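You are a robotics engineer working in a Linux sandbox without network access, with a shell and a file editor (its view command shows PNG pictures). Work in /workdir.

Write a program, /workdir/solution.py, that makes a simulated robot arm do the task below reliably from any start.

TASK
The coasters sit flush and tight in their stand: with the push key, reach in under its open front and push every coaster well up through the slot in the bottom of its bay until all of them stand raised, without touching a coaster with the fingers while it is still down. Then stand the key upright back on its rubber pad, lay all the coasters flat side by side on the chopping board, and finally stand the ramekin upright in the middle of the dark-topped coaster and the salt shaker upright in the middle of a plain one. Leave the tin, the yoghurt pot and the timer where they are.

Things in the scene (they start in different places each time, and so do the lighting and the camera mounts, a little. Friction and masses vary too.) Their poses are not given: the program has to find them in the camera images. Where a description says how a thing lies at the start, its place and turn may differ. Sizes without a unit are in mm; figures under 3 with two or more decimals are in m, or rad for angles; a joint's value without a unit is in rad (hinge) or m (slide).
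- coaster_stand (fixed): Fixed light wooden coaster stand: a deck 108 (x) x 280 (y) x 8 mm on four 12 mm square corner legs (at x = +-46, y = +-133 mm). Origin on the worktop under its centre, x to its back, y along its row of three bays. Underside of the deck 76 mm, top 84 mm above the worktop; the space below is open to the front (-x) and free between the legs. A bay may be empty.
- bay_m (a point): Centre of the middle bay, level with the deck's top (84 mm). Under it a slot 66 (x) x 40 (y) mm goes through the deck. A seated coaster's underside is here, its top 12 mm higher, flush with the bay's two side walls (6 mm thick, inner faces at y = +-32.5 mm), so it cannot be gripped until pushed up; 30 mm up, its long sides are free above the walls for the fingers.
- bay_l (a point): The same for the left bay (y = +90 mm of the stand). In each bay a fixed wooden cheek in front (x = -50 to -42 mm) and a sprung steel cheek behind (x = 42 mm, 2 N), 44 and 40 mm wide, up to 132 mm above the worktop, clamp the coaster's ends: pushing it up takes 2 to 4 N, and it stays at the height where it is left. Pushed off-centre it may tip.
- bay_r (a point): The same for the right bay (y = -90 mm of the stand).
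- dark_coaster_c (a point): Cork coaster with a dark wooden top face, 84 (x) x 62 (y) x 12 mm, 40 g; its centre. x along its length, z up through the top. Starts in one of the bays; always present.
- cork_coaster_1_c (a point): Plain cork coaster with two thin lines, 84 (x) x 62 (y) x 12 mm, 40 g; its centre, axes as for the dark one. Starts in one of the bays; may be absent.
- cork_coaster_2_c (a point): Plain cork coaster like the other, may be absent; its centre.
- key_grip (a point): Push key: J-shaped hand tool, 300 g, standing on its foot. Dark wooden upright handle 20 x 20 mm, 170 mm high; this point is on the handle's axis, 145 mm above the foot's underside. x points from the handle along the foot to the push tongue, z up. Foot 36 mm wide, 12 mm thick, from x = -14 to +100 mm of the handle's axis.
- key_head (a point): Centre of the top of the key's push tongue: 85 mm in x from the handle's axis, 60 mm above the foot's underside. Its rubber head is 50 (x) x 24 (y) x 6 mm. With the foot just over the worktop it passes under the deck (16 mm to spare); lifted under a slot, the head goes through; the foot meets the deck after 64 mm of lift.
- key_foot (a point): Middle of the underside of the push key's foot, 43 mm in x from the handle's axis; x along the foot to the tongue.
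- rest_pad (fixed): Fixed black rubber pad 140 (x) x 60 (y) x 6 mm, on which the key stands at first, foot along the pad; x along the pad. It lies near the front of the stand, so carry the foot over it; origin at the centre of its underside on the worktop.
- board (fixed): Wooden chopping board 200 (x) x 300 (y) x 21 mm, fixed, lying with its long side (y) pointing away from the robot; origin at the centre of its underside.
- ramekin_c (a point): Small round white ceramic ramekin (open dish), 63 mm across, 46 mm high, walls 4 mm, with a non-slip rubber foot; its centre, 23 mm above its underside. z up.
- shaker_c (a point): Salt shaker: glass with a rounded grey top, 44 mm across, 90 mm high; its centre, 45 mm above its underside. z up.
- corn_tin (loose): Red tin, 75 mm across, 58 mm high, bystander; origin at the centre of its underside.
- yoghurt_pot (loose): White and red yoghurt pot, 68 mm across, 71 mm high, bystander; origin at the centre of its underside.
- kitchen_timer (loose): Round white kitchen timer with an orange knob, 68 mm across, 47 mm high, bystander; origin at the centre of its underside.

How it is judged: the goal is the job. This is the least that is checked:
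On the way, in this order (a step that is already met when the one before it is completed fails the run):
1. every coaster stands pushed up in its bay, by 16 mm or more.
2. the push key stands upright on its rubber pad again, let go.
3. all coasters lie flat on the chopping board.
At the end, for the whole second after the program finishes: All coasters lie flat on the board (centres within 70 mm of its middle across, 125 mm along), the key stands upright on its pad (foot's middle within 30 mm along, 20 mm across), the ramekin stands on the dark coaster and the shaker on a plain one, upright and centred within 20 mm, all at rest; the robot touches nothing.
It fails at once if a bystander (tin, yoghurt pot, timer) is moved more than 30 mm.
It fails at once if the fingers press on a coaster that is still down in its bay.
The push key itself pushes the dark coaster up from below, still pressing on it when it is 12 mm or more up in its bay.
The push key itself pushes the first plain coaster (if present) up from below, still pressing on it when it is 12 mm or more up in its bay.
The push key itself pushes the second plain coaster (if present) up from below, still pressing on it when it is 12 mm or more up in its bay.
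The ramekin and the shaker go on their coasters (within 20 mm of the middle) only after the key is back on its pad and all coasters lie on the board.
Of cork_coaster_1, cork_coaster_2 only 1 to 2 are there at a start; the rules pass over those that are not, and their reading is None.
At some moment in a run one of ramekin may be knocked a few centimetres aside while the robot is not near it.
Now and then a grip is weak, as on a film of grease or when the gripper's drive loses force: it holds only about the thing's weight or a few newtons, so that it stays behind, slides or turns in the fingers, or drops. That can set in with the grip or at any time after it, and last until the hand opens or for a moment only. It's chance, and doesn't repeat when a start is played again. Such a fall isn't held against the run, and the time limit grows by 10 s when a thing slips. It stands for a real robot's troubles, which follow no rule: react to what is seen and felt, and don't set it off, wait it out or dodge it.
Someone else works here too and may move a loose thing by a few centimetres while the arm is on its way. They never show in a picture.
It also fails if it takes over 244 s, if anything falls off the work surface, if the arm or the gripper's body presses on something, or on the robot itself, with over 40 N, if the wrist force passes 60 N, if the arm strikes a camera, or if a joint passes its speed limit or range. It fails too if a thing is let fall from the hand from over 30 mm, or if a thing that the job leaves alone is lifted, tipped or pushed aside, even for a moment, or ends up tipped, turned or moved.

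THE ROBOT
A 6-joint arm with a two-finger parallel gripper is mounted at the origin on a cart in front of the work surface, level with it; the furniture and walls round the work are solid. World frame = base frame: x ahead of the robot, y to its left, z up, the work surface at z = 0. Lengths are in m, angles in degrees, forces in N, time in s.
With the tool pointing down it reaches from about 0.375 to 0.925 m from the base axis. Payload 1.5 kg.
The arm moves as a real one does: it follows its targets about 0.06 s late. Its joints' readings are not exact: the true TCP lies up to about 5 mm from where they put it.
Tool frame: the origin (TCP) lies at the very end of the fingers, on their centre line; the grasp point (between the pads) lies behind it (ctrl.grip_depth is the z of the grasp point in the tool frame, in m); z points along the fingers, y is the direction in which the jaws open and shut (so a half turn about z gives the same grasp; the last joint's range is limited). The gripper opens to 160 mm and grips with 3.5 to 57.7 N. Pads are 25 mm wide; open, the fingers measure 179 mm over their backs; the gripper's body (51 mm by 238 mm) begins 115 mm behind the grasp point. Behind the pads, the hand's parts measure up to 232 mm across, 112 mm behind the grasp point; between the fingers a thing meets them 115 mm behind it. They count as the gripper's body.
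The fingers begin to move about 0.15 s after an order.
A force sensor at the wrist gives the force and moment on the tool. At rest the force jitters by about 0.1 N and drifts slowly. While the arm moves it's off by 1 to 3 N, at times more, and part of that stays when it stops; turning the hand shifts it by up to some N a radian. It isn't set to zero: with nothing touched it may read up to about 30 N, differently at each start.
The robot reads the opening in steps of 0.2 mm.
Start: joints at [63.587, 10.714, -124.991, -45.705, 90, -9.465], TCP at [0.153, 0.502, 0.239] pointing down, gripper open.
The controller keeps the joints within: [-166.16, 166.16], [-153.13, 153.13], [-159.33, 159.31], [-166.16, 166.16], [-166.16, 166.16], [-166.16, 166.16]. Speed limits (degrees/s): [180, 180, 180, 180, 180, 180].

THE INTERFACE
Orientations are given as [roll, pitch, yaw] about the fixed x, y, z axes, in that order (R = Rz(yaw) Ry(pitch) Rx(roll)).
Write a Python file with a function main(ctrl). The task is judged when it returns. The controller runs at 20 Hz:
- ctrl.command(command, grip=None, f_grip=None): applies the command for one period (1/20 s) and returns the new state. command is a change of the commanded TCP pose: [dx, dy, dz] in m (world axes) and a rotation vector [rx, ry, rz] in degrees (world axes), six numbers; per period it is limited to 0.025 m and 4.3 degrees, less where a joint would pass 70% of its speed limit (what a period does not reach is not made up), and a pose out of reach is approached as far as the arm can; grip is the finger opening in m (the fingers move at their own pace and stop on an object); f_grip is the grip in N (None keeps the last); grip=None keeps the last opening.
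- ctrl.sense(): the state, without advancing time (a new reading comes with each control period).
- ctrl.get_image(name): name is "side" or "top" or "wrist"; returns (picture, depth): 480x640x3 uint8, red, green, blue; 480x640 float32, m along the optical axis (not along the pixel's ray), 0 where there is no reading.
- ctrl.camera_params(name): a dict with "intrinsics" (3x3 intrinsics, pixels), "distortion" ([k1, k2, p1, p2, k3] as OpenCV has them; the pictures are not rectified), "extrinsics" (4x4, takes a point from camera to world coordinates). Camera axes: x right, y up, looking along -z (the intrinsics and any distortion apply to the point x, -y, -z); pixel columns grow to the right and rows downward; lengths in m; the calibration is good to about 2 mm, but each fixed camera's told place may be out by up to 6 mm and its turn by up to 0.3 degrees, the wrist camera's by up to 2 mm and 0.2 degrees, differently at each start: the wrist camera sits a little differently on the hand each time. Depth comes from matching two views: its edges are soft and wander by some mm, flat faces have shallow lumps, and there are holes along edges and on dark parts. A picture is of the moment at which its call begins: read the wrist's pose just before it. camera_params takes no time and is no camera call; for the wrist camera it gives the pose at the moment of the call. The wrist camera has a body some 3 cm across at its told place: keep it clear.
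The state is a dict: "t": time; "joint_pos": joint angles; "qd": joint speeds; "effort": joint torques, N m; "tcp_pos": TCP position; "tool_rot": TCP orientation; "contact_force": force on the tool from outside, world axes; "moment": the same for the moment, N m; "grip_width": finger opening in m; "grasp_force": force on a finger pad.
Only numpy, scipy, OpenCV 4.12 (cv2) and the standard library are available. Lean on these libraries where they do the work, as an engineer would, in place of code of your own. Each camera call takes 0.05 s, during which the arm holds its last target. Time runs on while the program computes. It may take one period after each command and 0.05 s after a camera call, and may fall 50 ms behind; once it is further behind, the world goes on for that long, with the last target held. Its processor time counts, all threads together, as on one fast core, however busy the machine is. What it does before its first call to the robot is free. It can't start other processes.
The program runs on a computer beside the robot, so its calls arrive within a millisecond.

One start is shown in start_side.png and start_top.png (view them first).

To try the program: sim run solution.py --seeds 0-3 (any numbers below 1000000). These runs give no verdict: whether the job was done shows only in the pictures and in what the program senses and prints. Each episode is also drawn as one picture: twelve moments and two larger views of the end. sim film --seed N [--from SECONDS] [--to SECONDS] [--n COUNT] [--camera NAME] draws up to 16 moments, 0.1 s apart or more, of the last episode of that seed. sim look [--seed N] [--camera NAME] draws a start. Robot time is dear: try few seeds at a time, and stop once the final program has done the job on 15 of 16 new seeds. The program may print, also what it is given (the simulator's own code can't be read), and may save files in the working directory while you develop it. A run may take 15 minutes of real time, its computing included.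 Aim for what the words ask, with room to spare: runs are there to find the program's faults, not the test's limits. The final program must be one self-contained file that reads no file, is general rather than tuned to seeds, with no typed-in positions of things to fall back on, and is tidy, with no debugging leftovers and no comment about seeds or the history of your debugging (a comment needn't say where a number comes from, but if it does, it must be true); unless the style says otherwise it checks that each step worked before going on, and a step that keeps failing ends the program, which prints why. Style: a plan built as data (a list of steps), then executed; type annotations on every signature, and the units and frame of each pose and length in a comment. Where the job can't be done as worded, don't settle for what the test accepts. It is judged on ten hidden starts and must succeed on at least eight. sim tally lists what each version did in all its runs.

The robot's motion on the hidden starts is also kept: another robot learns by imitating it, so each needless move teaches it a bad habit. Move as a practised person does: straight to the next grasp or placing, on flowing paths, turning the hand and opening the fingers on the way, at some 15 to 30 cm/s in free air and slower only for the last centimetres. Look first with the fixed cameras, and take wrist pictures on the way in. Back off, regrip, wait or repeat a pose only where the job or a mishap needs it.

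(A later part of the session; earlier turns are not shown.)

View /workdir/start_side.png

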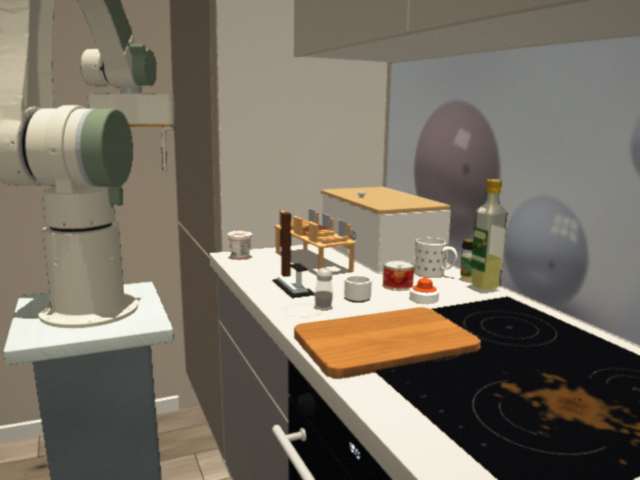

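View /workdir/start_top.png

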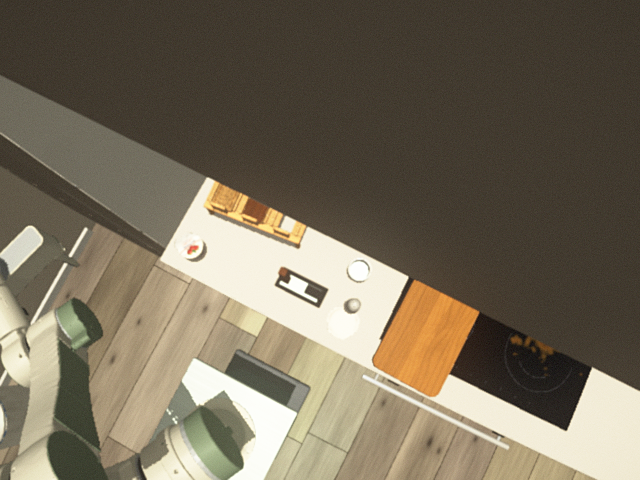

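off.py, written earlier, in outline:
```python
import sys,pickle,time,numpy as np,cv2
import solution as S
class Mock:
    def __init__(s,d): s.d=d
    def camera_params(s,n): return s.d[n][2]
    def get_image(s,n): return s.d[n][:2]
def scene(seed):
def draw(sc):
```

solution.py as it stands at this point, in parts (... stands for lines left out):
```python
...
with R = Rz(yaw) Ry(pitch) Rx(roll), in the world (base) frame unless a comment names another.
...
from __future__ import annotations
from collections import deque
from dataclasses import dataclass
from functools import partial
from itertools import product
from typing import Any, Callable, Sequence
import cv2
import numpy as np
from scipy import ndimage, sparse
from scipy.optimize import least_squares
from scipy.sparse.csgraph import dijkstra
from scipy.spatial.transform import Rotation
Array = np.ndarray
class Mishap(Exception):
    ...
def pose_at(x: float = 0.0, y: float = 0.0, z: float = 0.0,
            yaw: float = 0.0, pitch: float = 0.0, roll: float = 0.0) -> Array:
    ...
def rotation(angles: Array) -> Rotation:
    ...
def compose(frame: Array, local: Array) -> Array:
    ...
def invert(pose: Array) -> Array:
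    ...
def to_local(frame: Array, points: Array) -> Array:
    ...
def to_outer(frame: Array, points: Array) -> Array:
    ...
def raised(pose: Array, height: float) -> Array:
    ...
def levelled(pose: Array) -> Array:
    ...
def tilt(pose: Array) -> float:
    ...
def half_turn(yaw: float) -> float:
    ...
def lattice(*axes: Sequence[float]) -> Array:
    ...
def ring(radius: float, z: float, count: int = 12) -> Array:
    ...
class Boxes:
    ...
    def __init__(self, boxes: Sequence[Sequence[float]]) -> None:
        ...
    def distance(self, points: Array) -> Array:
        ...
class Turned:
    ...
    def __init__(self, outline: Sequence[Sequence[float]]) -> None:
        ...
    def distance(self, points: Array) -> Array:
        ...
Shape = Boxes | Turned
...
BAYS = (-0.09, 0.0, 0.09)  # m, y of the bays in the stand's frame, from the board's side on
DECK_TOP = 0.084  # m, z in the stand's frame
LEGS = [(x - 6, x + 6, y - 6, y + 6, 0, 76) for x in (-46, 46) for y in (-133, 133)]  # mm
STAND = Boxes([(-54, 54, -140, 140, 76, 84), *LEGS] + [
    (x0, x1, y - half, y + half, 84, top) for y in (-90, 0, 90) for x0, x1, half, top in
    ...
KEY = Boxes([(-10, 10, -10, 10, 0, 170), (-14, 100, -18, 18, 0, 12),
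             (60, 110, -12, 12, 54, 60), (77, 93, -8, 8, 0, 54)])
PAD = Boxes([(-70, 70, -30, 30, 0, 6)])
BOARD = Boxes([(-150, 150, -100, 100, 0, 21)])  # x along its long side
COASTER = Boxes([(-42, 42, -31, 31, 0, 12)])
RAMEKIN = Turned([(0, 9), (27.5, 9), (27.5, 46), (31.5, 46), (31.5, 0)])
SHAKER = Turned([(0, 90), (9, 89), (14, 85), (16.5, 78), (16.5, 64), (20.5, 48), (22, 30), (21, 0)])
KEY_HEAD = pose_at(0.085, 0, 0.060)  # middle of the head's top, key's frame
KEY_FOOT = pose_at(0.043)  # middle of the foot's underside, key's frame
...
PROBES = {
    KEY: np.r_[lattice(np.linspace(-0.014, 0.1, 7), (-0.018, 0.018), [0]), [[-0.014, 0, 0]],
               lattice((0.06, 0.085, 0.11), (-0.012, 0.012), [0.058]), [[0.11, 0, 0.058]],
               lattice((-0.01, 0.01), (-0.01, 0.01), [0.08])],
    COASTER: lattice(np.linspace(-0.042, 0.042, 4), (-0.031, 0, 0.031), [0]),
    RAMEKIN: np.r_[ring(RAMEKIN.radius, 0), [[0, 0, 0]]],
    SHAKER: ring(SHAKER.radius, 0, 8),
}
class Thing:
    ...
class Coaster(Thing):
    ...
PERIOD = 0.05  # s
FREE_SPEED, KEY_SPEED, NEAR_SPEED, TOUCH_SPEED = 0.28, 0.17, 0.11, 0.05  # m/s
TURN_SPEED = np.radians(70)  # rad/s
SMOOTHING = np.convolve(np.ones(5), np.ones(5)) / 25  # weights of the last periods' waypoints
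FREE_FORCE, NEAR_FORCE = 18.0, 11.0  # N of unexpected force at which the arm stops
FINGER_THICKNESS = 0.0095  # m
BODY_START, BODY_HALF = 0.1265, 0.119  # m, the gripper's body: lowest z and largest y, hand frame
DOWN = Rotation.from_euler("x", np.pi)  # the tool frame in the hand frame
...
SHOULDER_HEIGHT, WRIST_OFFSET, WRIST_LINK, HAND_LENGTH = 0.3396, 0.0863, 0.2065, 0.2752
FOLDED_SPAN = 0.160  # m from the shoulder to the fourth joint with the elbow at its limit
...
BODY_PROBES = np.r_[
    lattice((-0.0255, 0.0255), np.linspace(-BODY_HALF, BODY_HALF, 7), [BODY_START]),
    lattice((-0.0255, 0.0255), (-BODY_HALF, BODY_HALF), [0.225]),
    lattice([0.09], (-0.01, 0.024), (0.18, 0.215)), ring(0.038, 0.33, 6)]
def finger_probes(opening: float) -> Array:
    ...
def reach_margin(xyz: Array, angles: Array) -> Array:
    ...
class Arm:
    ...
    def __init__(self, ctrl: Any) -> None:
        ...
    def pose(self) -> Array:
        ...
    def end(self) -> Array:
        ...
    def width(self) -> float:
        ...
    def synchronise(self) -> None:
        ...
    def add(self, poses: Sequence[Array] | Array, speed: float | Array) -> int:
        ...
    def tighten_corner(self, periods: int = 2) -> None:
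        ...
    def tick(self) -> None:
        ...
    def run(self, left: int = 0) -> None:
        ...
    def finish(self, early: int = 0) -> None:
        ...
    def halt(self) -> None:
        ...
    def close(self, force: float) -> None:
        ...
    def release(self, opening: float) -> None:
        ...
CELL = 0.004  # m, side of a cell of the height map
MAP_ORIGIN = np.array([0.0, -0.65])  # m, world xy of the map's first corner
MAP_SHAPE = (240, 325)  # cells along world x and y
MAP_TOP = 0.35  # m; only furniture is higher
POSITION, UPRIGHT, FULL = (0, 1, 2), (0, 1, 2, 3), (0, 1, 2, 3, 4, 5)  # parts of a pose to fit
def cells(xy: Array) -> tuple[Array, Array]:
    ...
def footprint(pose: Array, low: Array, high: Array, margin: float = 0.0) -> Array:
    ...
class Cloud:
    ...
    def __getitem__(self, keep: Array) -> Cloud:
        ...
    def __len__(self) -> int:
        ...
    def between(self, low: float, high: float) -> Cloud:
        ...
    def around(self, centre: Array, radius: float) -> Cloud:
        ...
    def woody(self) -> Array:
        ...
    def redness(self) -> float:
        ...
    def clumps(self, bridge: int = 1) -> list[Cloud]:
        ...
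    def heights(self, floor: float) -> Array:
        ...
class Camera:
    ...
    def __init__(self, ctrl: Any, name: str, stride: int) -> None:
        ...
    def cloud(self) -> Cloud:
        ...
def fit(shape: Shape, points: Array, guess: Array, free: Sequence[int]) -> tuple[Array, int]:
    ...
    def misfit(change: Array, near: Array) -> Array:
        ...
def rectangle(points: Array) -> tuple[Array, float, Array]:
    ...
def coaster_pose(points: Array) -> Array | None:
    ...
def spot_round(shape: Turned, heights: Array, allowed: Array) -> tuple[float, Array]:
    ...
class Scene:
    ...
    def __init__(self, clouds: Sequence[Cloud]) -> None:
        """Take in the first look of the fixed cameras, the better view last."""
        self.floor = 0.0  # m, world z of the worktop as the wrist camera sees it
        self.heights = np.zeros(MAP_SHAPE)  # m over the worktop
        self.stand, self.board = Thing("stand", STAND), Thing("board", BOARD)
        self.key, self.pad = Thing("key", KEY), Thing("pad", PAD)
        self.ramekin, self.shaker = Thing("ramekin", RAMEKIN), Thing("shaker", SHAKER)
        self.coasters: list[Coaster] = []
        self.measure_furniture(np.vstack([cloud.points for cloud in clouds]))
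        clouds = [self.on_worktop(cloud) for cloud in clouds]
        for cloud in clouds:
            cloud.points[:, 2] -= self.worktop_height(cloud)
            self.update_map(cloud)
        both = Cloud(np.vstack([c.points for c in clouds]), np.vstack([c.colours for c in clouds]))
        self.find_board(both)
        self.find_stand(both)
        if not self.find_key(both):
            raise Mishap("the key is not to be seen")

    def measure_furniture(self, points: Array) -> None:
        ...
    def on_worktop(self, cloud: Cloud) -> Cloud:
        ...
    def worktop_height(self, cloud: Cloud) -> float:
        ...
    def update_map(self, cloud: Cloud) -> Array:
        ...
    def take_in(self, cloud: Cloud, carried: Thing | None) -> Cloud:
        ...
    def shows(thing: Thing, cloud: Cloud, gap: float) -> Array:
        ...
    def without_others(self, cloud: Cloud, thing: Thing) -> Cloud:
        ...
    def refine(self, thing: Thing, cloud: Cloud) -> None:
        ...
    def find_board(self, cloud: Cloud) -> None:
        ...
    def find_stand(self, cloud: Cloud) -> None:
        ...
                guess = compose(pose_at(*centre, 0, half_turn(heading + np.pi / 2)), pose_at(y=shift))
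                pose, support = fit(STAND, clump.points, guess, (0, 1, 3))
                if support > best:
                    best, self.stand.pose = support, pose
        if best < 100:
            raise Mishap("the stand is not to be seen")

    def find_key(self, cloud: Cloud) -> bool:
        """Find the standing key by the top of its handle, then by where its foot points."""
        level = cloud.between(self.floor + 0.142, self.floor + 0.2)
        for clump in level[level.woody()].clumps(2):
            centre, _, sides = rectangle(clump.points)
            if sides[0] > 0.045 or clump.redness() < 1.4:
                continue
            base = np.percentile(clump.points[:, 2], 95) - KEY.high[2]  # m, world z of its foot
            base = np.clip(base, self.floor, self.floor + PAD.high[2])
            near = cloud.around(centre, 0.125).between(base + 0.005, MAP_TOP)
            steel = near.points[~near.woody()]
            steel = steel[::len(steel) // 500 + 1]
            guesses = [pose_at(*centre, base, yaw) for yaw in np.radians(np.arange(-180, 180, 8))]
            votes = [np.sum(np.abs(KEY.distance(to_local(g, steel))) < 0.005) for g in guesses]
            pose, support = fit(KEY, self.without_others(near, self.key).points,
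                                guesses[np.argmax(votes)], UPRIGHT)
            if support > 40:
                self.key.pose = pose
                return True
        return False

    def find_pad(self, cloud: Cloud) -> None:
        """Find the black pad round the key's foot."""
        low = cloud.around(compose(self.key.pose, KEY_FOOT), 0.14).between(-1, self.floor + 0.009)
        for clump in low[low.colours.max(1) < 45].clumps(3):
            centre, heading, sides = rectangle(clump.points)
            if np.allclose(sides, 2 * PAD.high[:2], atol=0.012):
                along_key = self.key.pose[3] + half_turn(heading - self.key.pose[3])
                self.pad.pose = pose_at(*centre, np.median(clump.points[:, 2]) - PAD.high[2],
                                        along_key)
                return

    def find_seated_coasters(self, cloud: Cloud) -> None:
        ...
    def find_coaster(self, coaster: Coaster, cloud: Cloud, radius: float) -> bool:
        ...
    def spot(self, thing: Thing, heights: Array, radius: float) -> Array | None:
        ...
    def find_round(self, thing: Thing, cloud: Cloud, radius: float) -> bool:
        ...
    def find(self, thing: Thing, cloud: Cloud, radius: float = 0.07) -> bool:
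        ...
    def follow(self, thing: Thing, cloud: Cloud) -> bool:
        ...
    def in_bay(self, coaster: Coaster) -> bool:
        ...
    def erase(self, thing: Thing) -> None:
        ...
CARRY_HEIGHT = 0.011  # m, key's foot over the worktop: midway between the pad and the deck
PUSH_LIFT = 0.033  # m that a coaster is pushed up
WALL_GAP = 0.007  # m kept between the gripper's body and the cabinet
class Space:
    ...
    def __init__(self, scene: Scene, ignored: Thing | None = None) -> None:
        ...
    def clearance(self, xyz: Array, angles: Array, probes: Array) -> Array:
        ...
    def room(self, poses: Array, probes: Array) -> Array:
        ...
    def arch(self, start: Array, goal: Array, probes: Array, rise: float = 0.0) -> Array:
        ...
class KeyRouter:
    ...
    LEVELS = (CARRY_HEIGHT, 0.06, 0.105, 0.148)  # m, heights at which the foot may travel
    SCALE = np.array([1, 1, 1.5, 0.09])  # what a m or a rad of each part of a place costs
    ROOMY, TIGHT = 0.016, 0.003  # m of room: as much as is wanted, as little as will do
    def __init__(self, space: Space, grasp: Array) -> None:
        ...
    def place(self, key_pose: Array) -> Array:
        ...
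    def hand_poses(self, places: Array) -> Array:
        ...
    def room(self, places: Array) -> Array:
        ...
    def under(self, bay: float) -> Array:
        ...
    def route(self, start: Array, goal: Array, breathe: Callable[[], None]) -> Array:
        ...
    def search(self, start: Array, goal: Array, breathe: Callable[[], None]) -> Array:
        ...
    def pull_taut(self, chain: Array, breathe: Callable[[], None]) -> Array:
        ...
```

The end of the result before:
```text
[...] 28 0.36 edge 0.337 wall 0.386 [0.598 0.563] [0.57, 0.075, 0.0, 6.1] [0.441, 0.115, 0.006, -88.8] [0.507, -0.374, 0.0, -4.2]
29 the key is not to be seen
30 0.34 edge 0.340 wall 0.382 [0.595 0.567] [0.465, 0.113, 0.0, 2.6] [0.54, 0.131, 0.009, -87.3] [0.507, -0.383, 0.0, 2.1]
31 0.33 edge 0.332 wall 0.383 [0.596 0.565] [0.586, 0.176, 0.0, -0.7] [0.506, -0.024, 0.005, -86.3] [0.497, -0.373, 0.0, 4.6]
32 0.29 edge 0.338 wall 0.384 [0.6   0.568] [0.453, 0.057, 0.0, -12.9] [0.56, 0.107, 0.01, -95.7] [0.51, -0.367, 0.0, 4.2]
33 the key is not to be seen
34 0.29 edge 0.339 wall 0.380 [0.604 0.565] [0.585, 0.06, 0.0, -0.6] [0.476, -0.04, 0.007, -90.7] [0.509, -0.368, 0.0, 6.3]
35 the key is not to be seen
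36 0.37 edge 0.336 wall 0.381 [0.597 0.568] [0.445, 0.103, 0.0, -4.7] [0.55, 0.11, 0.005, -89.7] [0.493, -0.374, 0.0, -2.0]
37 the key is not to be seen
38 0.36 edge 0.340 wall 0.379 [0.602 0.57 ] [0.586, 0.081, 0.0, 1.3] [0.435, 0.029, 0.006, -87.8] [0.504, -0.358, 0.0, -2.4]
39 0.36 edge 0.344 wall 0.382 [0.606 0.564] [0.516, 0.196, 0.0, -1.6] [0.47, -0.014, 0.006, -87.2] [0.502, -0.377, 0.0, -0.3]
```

```bash
cd /workdir; python3 - <<'E'
import re
s=open('solution.py').read()
a=s.index('    def find_key(');b=s.index('    def find_pad(')
s=s[:a]+'''    def find_key(self, cloud: Cloud) -> bool:
        """Find the standing key by the top of its handle, then by where its foot points."""
        level = cloud.between(self.floor + 0.142, self.floor + 0.19)
        handle = level[level.colours[:, 0] > 1.5 * level.colours[:, 1] + 2]
        counts = np.zeros(MAP_SHAPE, np.float32)
        np.add.at(counts, cells(handle.points), 1)
        densest = np.unravel_index(np.argmax(cv2.blur(counts, (6, 6))), MAP_SHAPE)
        handle = handle.around(MAP_ORIGIN + np.array(densest) * CELL, 0.02)
        if len(handle) < 20:
            return False
        centre = np.mean(np.percentile(handle.points[:, :2], [5, 95], axis=0), axis=0)
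        base = np.clip(np.percentile(handle.points[:, 2], 90) - KEY.high[2],
                       self.floor, self.floor + PAD.high[2])  # m, world z of its foot
        near = self.without_others(cloud.around(centre, 0.125).between(base + 0.006, MAP_TOP),
                                   self.key)
        steel = near.points[~near.woody()]
        steel = steel[::len(steel) // 400 + 1]
        guesses = [pose_at(*centre, base, yaw) for yaw in np.radians(np.arange(-180, 180, 8))]
        votes = [np.sum(np.abs(KEY.distance(to_local(guess, steel))) < 0.005) for guess in guesses]
        pose, support = fit(KEY, near.points, guesses[np.argmax(votes)], UPRIGHT)
        if support < 60:
            return False
        self.key.pose = pose
        return True

'''+s[b:]
s=s.replace('''        self.find_stand(both)
        if not self.find_key(both):
            raise Mishap("the key is not to be seen")
''','''        if not self.find_key(both):
            raise Mishap("the key is not to be seen")
        self.find_stand(both[~self.shows(self.key, both, 0.012)])
''')
open('solution.py','w').write(s)
E
OMP_NUM_THREADS=1 OPENBLAS_NUM_THREADS=1 python3 off.py | cut -c1-8,45-
```

View /workdir/m0.png

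View /workdir/m1.png

```text
0 0.44 e0.521, 0.201, 0.0, -5.6] [0.486, -0.007, 0.007, -94.7] [0.51, -0.344, 0.0, 1.6]
1 0.27 e0.466, 0.075, 0.0, 4.3] [0.554, 0.148, 0.007, -86.2] [0.509, -0.356, 0.0, 2.7]
2 0.32 e0.544, 0.138, 0.0, 1.4] [0.436, 0.149, 0.006, -80.2] [0.504, -0.341, 0.0, 4.0]
3 0.27 e0.558, 0.022, 0.0, 3.4] [0.449, -0.003, 0.004, -94.3] [0.5, -0.361, 0.0, -4.1]
4 0.26 e0.577, 0.179, 0.0, -5.1] [0.416, 0.103, 0.005, -86.9] [0.499, -0.347, 0.0, -3.0]
5 0.28 e0.549, 0.164, 0.0, -6.3] [0.467, -0.013, 0.007, -91.4] [0.489, -0.379, 0.0, -4.4]
6 0.26 e0.561, 0.073, 0.0, -2.5] [0.449, 0.147, 0.005, -92.4] [0.512, -0.35, 0.0, 2.9]
7 0.23 e0.593, 0.206, 0.0, -4.2] [0.442, 0.134, 0.007, -87.6] [0.507, -0.353, 0.0, 0.6]
8 0.27 e0.442, 0.125, 0.0, 5.6] [0.426, -0.094, 0.006, -89.8] [0.513, -0.361, 0.0, 2.9]
9 0.28 e0.596, 0.106, 0.0, -2.1] [0.447, 0.11, 0.005, -88.6] [0.5, -0.342, 0.0, -1.7]
10 0.29 [0.56, 0.188, 0.0, -5.1] [0.437, 0.031, 0.006, -96.2] [0.5, -0.365, 0.0, -4.3]
11 0.32 [0.587, 0.088, 0.0, 6.7] [0.424, 0.042, 0.008, -92.5] [0.489, -0.378, 0.0, 5.4]
12 0.32 [0.59, 0.161, 0.0, -3.4] [0.506, -0.085, 0.007, -79.7] [0.5, -0.345, 0.0, -2.9]
13 0.28 [0.581, 0.144, 0.0, -4.0] [0.428, -0.001, 0.006, -89.7] [0.497, -0.355, 0.0, -3.3]
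14 0.28 [0.579, 0.129, 0.0, 3.7] [0.44, 0.093, 0.007, -96.0] [0.506, -0.376, 0.0, 5.1]
15 0.34 [0.546, 0.071, 0.0, 3.8] [0.45, 0.078, 0.009, -93.1] [0.494, -0.357, 0.0, -5.5]
16 0.27 [0.602, 0.198, 0.0, -2.2] [0.523, -0.098, 0.005, -89.6] [0.494, -0.368, 0.0, -5.1]
17 0.26 [0.521, 0.057, 0.0, -0.5] [0.416, 0.121, 0.005, -88.2] [0.498, -0.384, 0.0, -2.1]
18 0.28 [0.588, 0.06, 0.0, -3.6] [0.461, 0.064, 0.008, -82.5] [0.494, -0.358, 0.0, -5.4]
19 0.28 [0.559, 0.053, 0.0, -3.9] [0.442, 0.032, 0.006, -84.1] [0.511, -0.356, 0.0, 2.2]
20 0.23 [0.491, 0.138, 0.0, 0.5] [0.42, -0.072, 0.007, -93.9] [0.507, -0.379, 0.0, -1.8]
21 0.24 [0.575, 0.01, 0.0, -1.9] [0.474, 0.095, 0.007, -98.5] [0.504, -0.379, 0.0, 1.7]
22 0.24 [0.578, 0.018, 0.0, 4.6] [0.461, 0.046, 0.007, -93.3] [0.495, -0.354, 0.0, -2.9]
23 0.26 [0.555, 0.07, 0.0, -4.0] [0.441, 0.18, 0.006, -88.3] [0.497, -0.357, 0.0, -2.1]
24 0.25 [0.491, 0.177, 0.0, 0.7] [0.429, -0.044, 0.005, -89.0] [0.504, -0.38, 0.0, -0.4]
25 0.25 [0.533, 0.195, 0.0, 1.8] [0.431, 0.116, 0.007, -88.7] [0.499, -0.355, 0.0, -4.0]
26 0.29 [0.556, 0.182, 0.0, -4.4] [0.419, 0.021, 0.006, -84.8] [0.494, -0.342, 0.0, 0.8]
27 0.26 [0.471, 0.144, 0.0, -1.9] [0.427, -0.046, 0.007, -83.8] [0.496, -0.348, 0.0, -6.5]
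28 0.27 [0.57, 0.075, 0.0, 6.1] [0.441, 0.114, 0.005, -88.4] [0.507, -0.374, 0.0, -4.2]
29 0.28 [0.543, 0.09, 0.0, 4.5] [0.433, 0.142, 0.006, -88.0] [0.502, -0.352, 0.0, -1.4]
30 0.26 [0.453, 0.115, 0.0, 3.2] [0.54, 0.129, 0.009, -87.9] [0.507, -0.383, 0.0, 2.1]
31 0.27 [0.584, 0.18, 0.0, 1.5] [0.507, -0.024, 0.005, -87.1] [0.497, -0.373, 0.0, 4.6]
32 0.25 [0.456, 0.055, 0.0, -4.2] [0.56, 0.106, 0.01, -94.0] [0.51, -0.367, 0.0, 4.2]
33 0.23 [0.498, 0.187, 0.0, -4.0] [0.528, -0.018, 0.005, -79.8] [0.502, -0.382, 0.0, 1.4]
34 the k
35 0.26 [0.527, 0.061, 0.0, 5.0] [0.421, -0.018, 0.007, -97.3] [0.514, -0.348, 0.0, -5.4]
36 0.28 [0.445, 0.103, 0.0, -4.7] [0.55, 0.109, 0.006, -92.1] [0.493, -0.374, 0.0, -2.0]
37 0.24 [0.588, 0.085, 0.0, 2.5] [0.487, 0.087, 0.005, -93.9] [0.498, -0.379, 0.0, -4.7]
38 0.26 [0.586, 0.081, 0.0, 1.3] [0.435, 0.028, 0.006, -88.0] [0.504, -0.358, 0.0, -2.4]
39 0.26 [0.516, 0.201, 0.0, -2.7] [0.469, -0.014, 0.006, -85.7] [0.502, -0.377, 0.0, -0.3]
```

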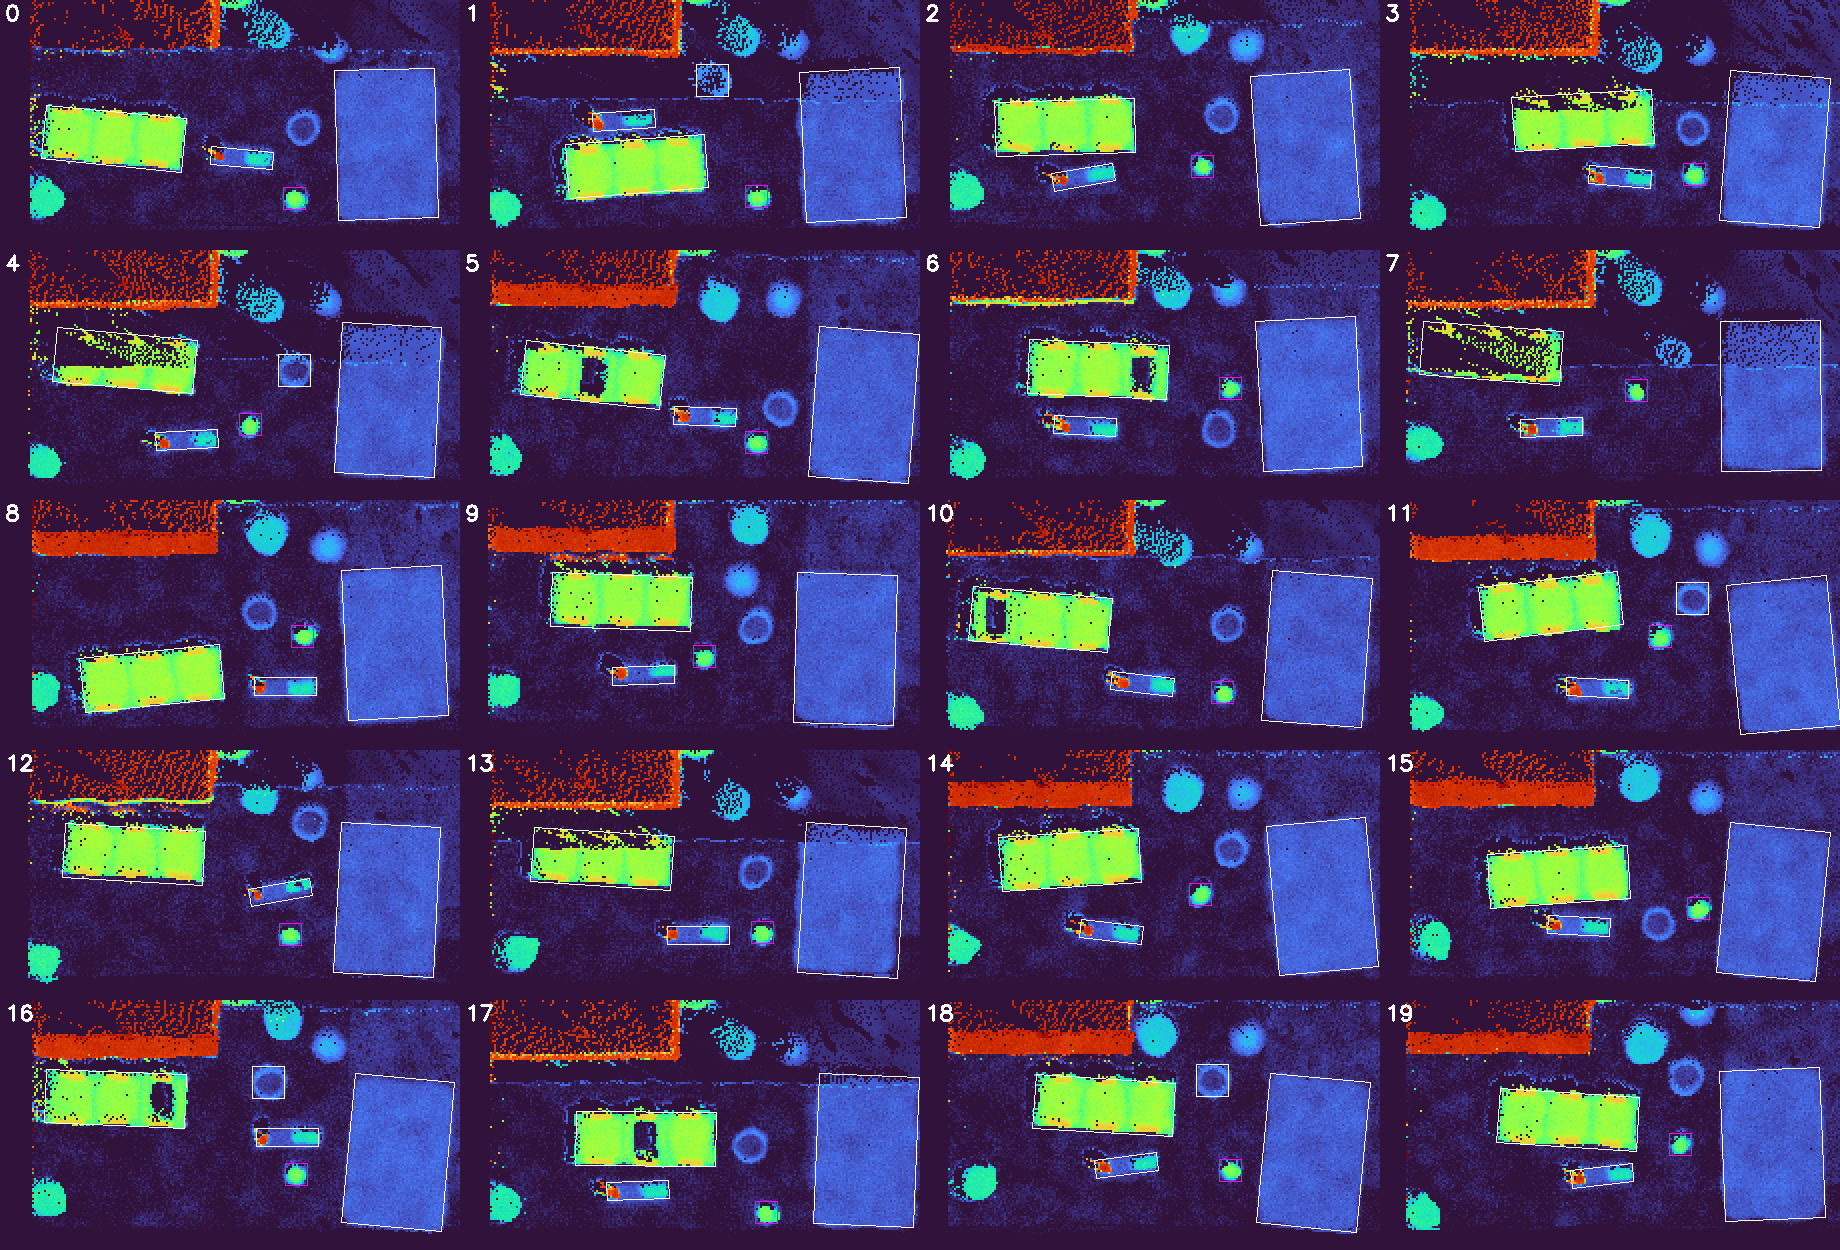

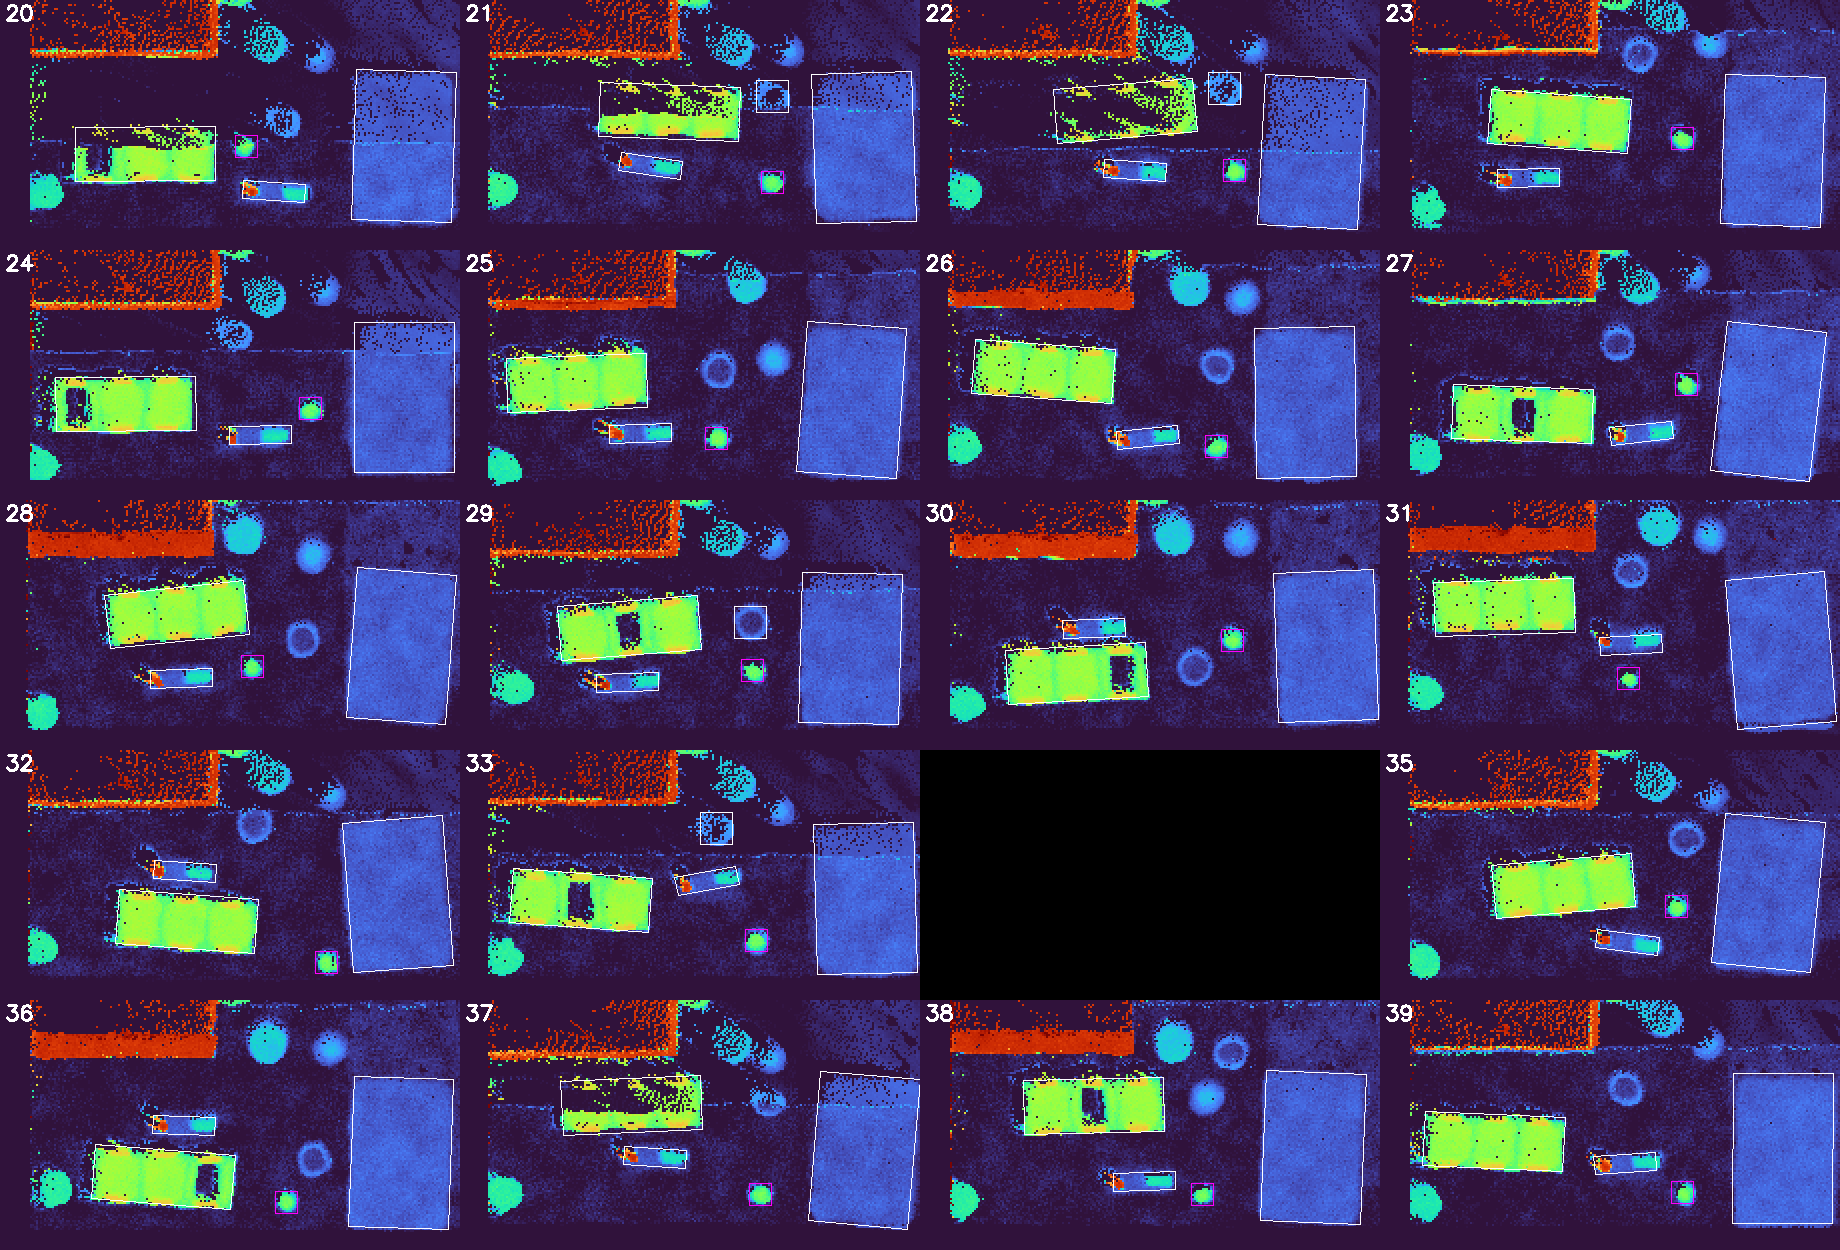

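```bash
cd /workdir; cat > t.py <<'E'
from off import *
m=Mock(pickle.load(open(f'data/s34.pkl','rb')))
for n in('side','top'):
    c=S.Camera(m,n,1).cloud().around(np.array([.476,-.04]),0.04).between(0.1,0.2)
    print(n,len(c),np.percentile(c.points,[5,50,95],axis=0).round(3),np.percentile(c.colours,[5,50,95],axis=0), len(c.between(.142,.19)))
    c=S.Camera(m,n,1).cloud().between(0.142,0.19);c=c[(c.colours[:,0]>1.5*c.colours[:,1]+2)&(c.points[:,0]>.34)];print([(len(k),k.points.mean(0).round(3),k.colours.mean(0).round()) for k in c.clumps(3)])
for seed in range(34):
    sc=scene(seed)
    allowed = ~(S.footprint(sc.stand.pose, S.STAND.low, S.STAND.high, 0.01)| S.footprint(sc.key.pose, S.KEY.low, S.KEY.high))
    o=[]
    for sh in (S.RAMEKIN,S.SHAKER):
        a=allowed.copy()
        for k in range(2):
            s,c=S.spot_round(sh,sc.heights,a);o.append((round(s,2),c.round(2).tolist()));a&=~S.footprint(S.pose_at(*c),np.zeros(3),np.zeros(3),0.03)
    print(seed,o)
E
OMP_NUM_THREADS=1 OPENBLAS_NUM_THREADS=1 python3 t.py
```

```text
side 235 [[ 0.467 -0.053  0.104]
 [ 0.472 -0.048  0.137]
 [ 0.482 -0.029  0.168]] [[63.7 45.  34. ]
 [71.  48.  36. ]
 [77.6 60.  48. ]] 101
[]
top 40 [[ 0.46  -0.055  0.141]
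 [ 0.467 -0.048  0.178]
 [ 0.478 -0.04   0.186]] [[103.05  73.    49.  ]
 [125.5   83.    55.5 ]
 [149.1  132.1   98.1 ]] 37
[(10, array([ 0.468, -0.05 ,  0.181]), array([124.,  80.,  54.], dtype=float32))]
0 [(0.29, [0.54, -0.18]), (0.09, [0.71, -0.22]), (0.97, [0.4, -0.16]), (0.69, [0.87, -0.12])]
1 [(0.32, [0.64, -0.08]), (0.08, [0.63, -0.13]), (0.96, [0.41, -0.16]), (0.7, [0.8, -0.06])]
2 [(0.22, [0.57, -0.18]), (0.01, [0.34, 0.25]), (0.95, [0.47, -0.14]), (0.75, [0.88, -0.12])]
3 [(0.3, [0.54, -0.2]), (0.1, [0.73, -0.07]), (0.95, [0.45, -0.2]), (0.69, [0.82, -0.07])]
4 [(0.33, [0.56, -0.16]), (0.06, [0.67, -0.15]), (0.96, [0.45, -0.07]), (0.75, [0.88, -0.12])]
5 [(0.24, [0.48, -0.21]), (0.04, [0.84, -0.65]), (0.95, [0.41, -0.16]), (0.7, [0.8, -0.06])]
6 [(0.25, [0.44, -0.17]), (0.04, [0.75, -0.18]), (0.93, [0.52, -0.19]), (0.79, [0.88, -0.12])]
7 [(0.11, [0.59, -0.16]), (0.08, [0.59, -0.21]), (0.94, [0.52, -0.08]), (0.73, [0.88, -0.12])]
8 [(0.29, [0.57, -0.09]), (0.03, [0.55, 0.08]), (0.95, [0.53, -0.18]), (0.76, [0.88, -0.14])]
9 [(0.2, [0.55, -0.16]), (0.03, [0.56, 0.39]), (0.93, [0.49, -0.06]), (0.69, [0.83, -0.07])]
10 [(0.25, [0.55, -0.18]), (0.07, [0.7, -0.13]), (0.95, [0.41, -0.18]), (0.76, [0.88, -0.12])]
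11 [(0.32, [0.6, -0.2]), (0.02, [0.87, -0.65]), (0.93, [0.53, -0.13]), (0.75, [0.88, -0.12])]
12 [(0.28, [0.65, -0.19]), (0.09, [0.75, -0.16]), (0.96, [0.43, -0.15]), (0.72, [0.79, -0.06])]
13 [(0.25, [0.56, -0.16]), (0.1, [0.72, -0.23]), (0.95, [0.43, -0.18]), (0.7, [0.87, -0.13])]
14 [(0.26, [0.6, -0.19]), (0.02, [0.82, -0.27]), (0.94, [0.51, -0.13]), (0.7, [0.83, -0.07])]
15 [(0.23, [0.45, -0.13]), (0.04, [0.54, 0.26]), (0.97, [0.48, -0.21]), (0.71, [0.87, -0.13])]
16 [(0.3, [0.63, -0.11]), (0.03, [0.8, -0.24]), (0.94, [0.45, -0.16]), (0.7, [0.87, -0.13])]
17 [(0.3, [0.51, -0.15]), (0.04, [0.74, -0.2]), (0.95, [0.37, -0.18]), (0.76, [0.88, -0.13])]
18 [(0.31, [0.64, -0.16]), (0.02, [0.81, -0.12]), (0.96, [0.46, -0.19]), (0.68, [0.81, -0.06])]
19 [(0.26, [0.65, -0.18]), (0.07, [0.79, -0.2]), (0.91, [0.51, -0.17]), (0.73, [0.81, -0.06])]
20 [(0.27, [0.56, -0.14]), (0.09, [0.57, -0.09]), (0.89, [0.51, -0.06]), (0.75, [0.88, -0.13])]
21 [(0.3, [0.61, -0.2]), (0.07, [0.65, -0.19]), (0.94, [0.43, -0.2]), (0.81, [0.88, -0.12])]
22 [(0.34, [0.62, -0.18]), (0.09, [0.59, -0.22]), (0.96, [0.46, -0.2]), (0.68, [0.82, -0.07])]
23 [(0.24, [0.69, -0.09]), (0.06, [0.77, -0.2]), (0.95, [0.52, -0.18]), (0.66, [0.82, -0.08])]
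24 [(0.18, [0.63, -0.04]), (0.06, [0.62, -0.09]), (0.93, [0.48, -0.19]), (0.77, [0.87, -0.13])]
25 [(0.29, [0.56, -0.09]), (0.06, [0.59, -0.04]), (0.95, [0.42, -0.08]), (0.78, [0.88, -0.13])]
26 [(0.24, [0.57, -0.16]), (0.02, [0.52, -0.14]), (0.93, [0.41, -0.16]), (0.67, [0.8, -0.06])]
27 [(0.28, [0.61, -0.05]), (0.06, [0.78, -0.19]), (0.96, [0.53, -0.18]), (0.73, [0.88, -0.13])]
28 [(0.26, [0.52, -0.18]), (0.02, [0.47, -0.18]), (0.94, [0.47, -0.08]), (0.59, [0.81, -0.07])]
29 [(0.33, [0.55, -0.15]), (0.06, [0.6, -0.13]), (0.94, [0.46, -0.16]), (0.75, [0.88, -0.13])]
30 [(0.22, [0.47, -0.12]), (0.01, [0.48, 0.38]), (0.94, [0.52, -0.2]), (0.61, [0.88, -0.12])]
31 [(0.24, [0.66, -0.07]), (0.03, [0.32, -0.45]), (0.95, [0.44, -0.07]), (0.73, [0.83, -0.07])]
32 [(0.23, [0.65, -0.08]), (0.04, [0.75, -0.17]), (0.97, [0.37, -0.22]), (0.67, [0.88, -0.13])]
33 [(0.32, [0.64, -0.08]), (0.09, [0.61, -0.12]), (0.95, [0.42, -0.16]), (0.7, [0.8, -0.05])]
```

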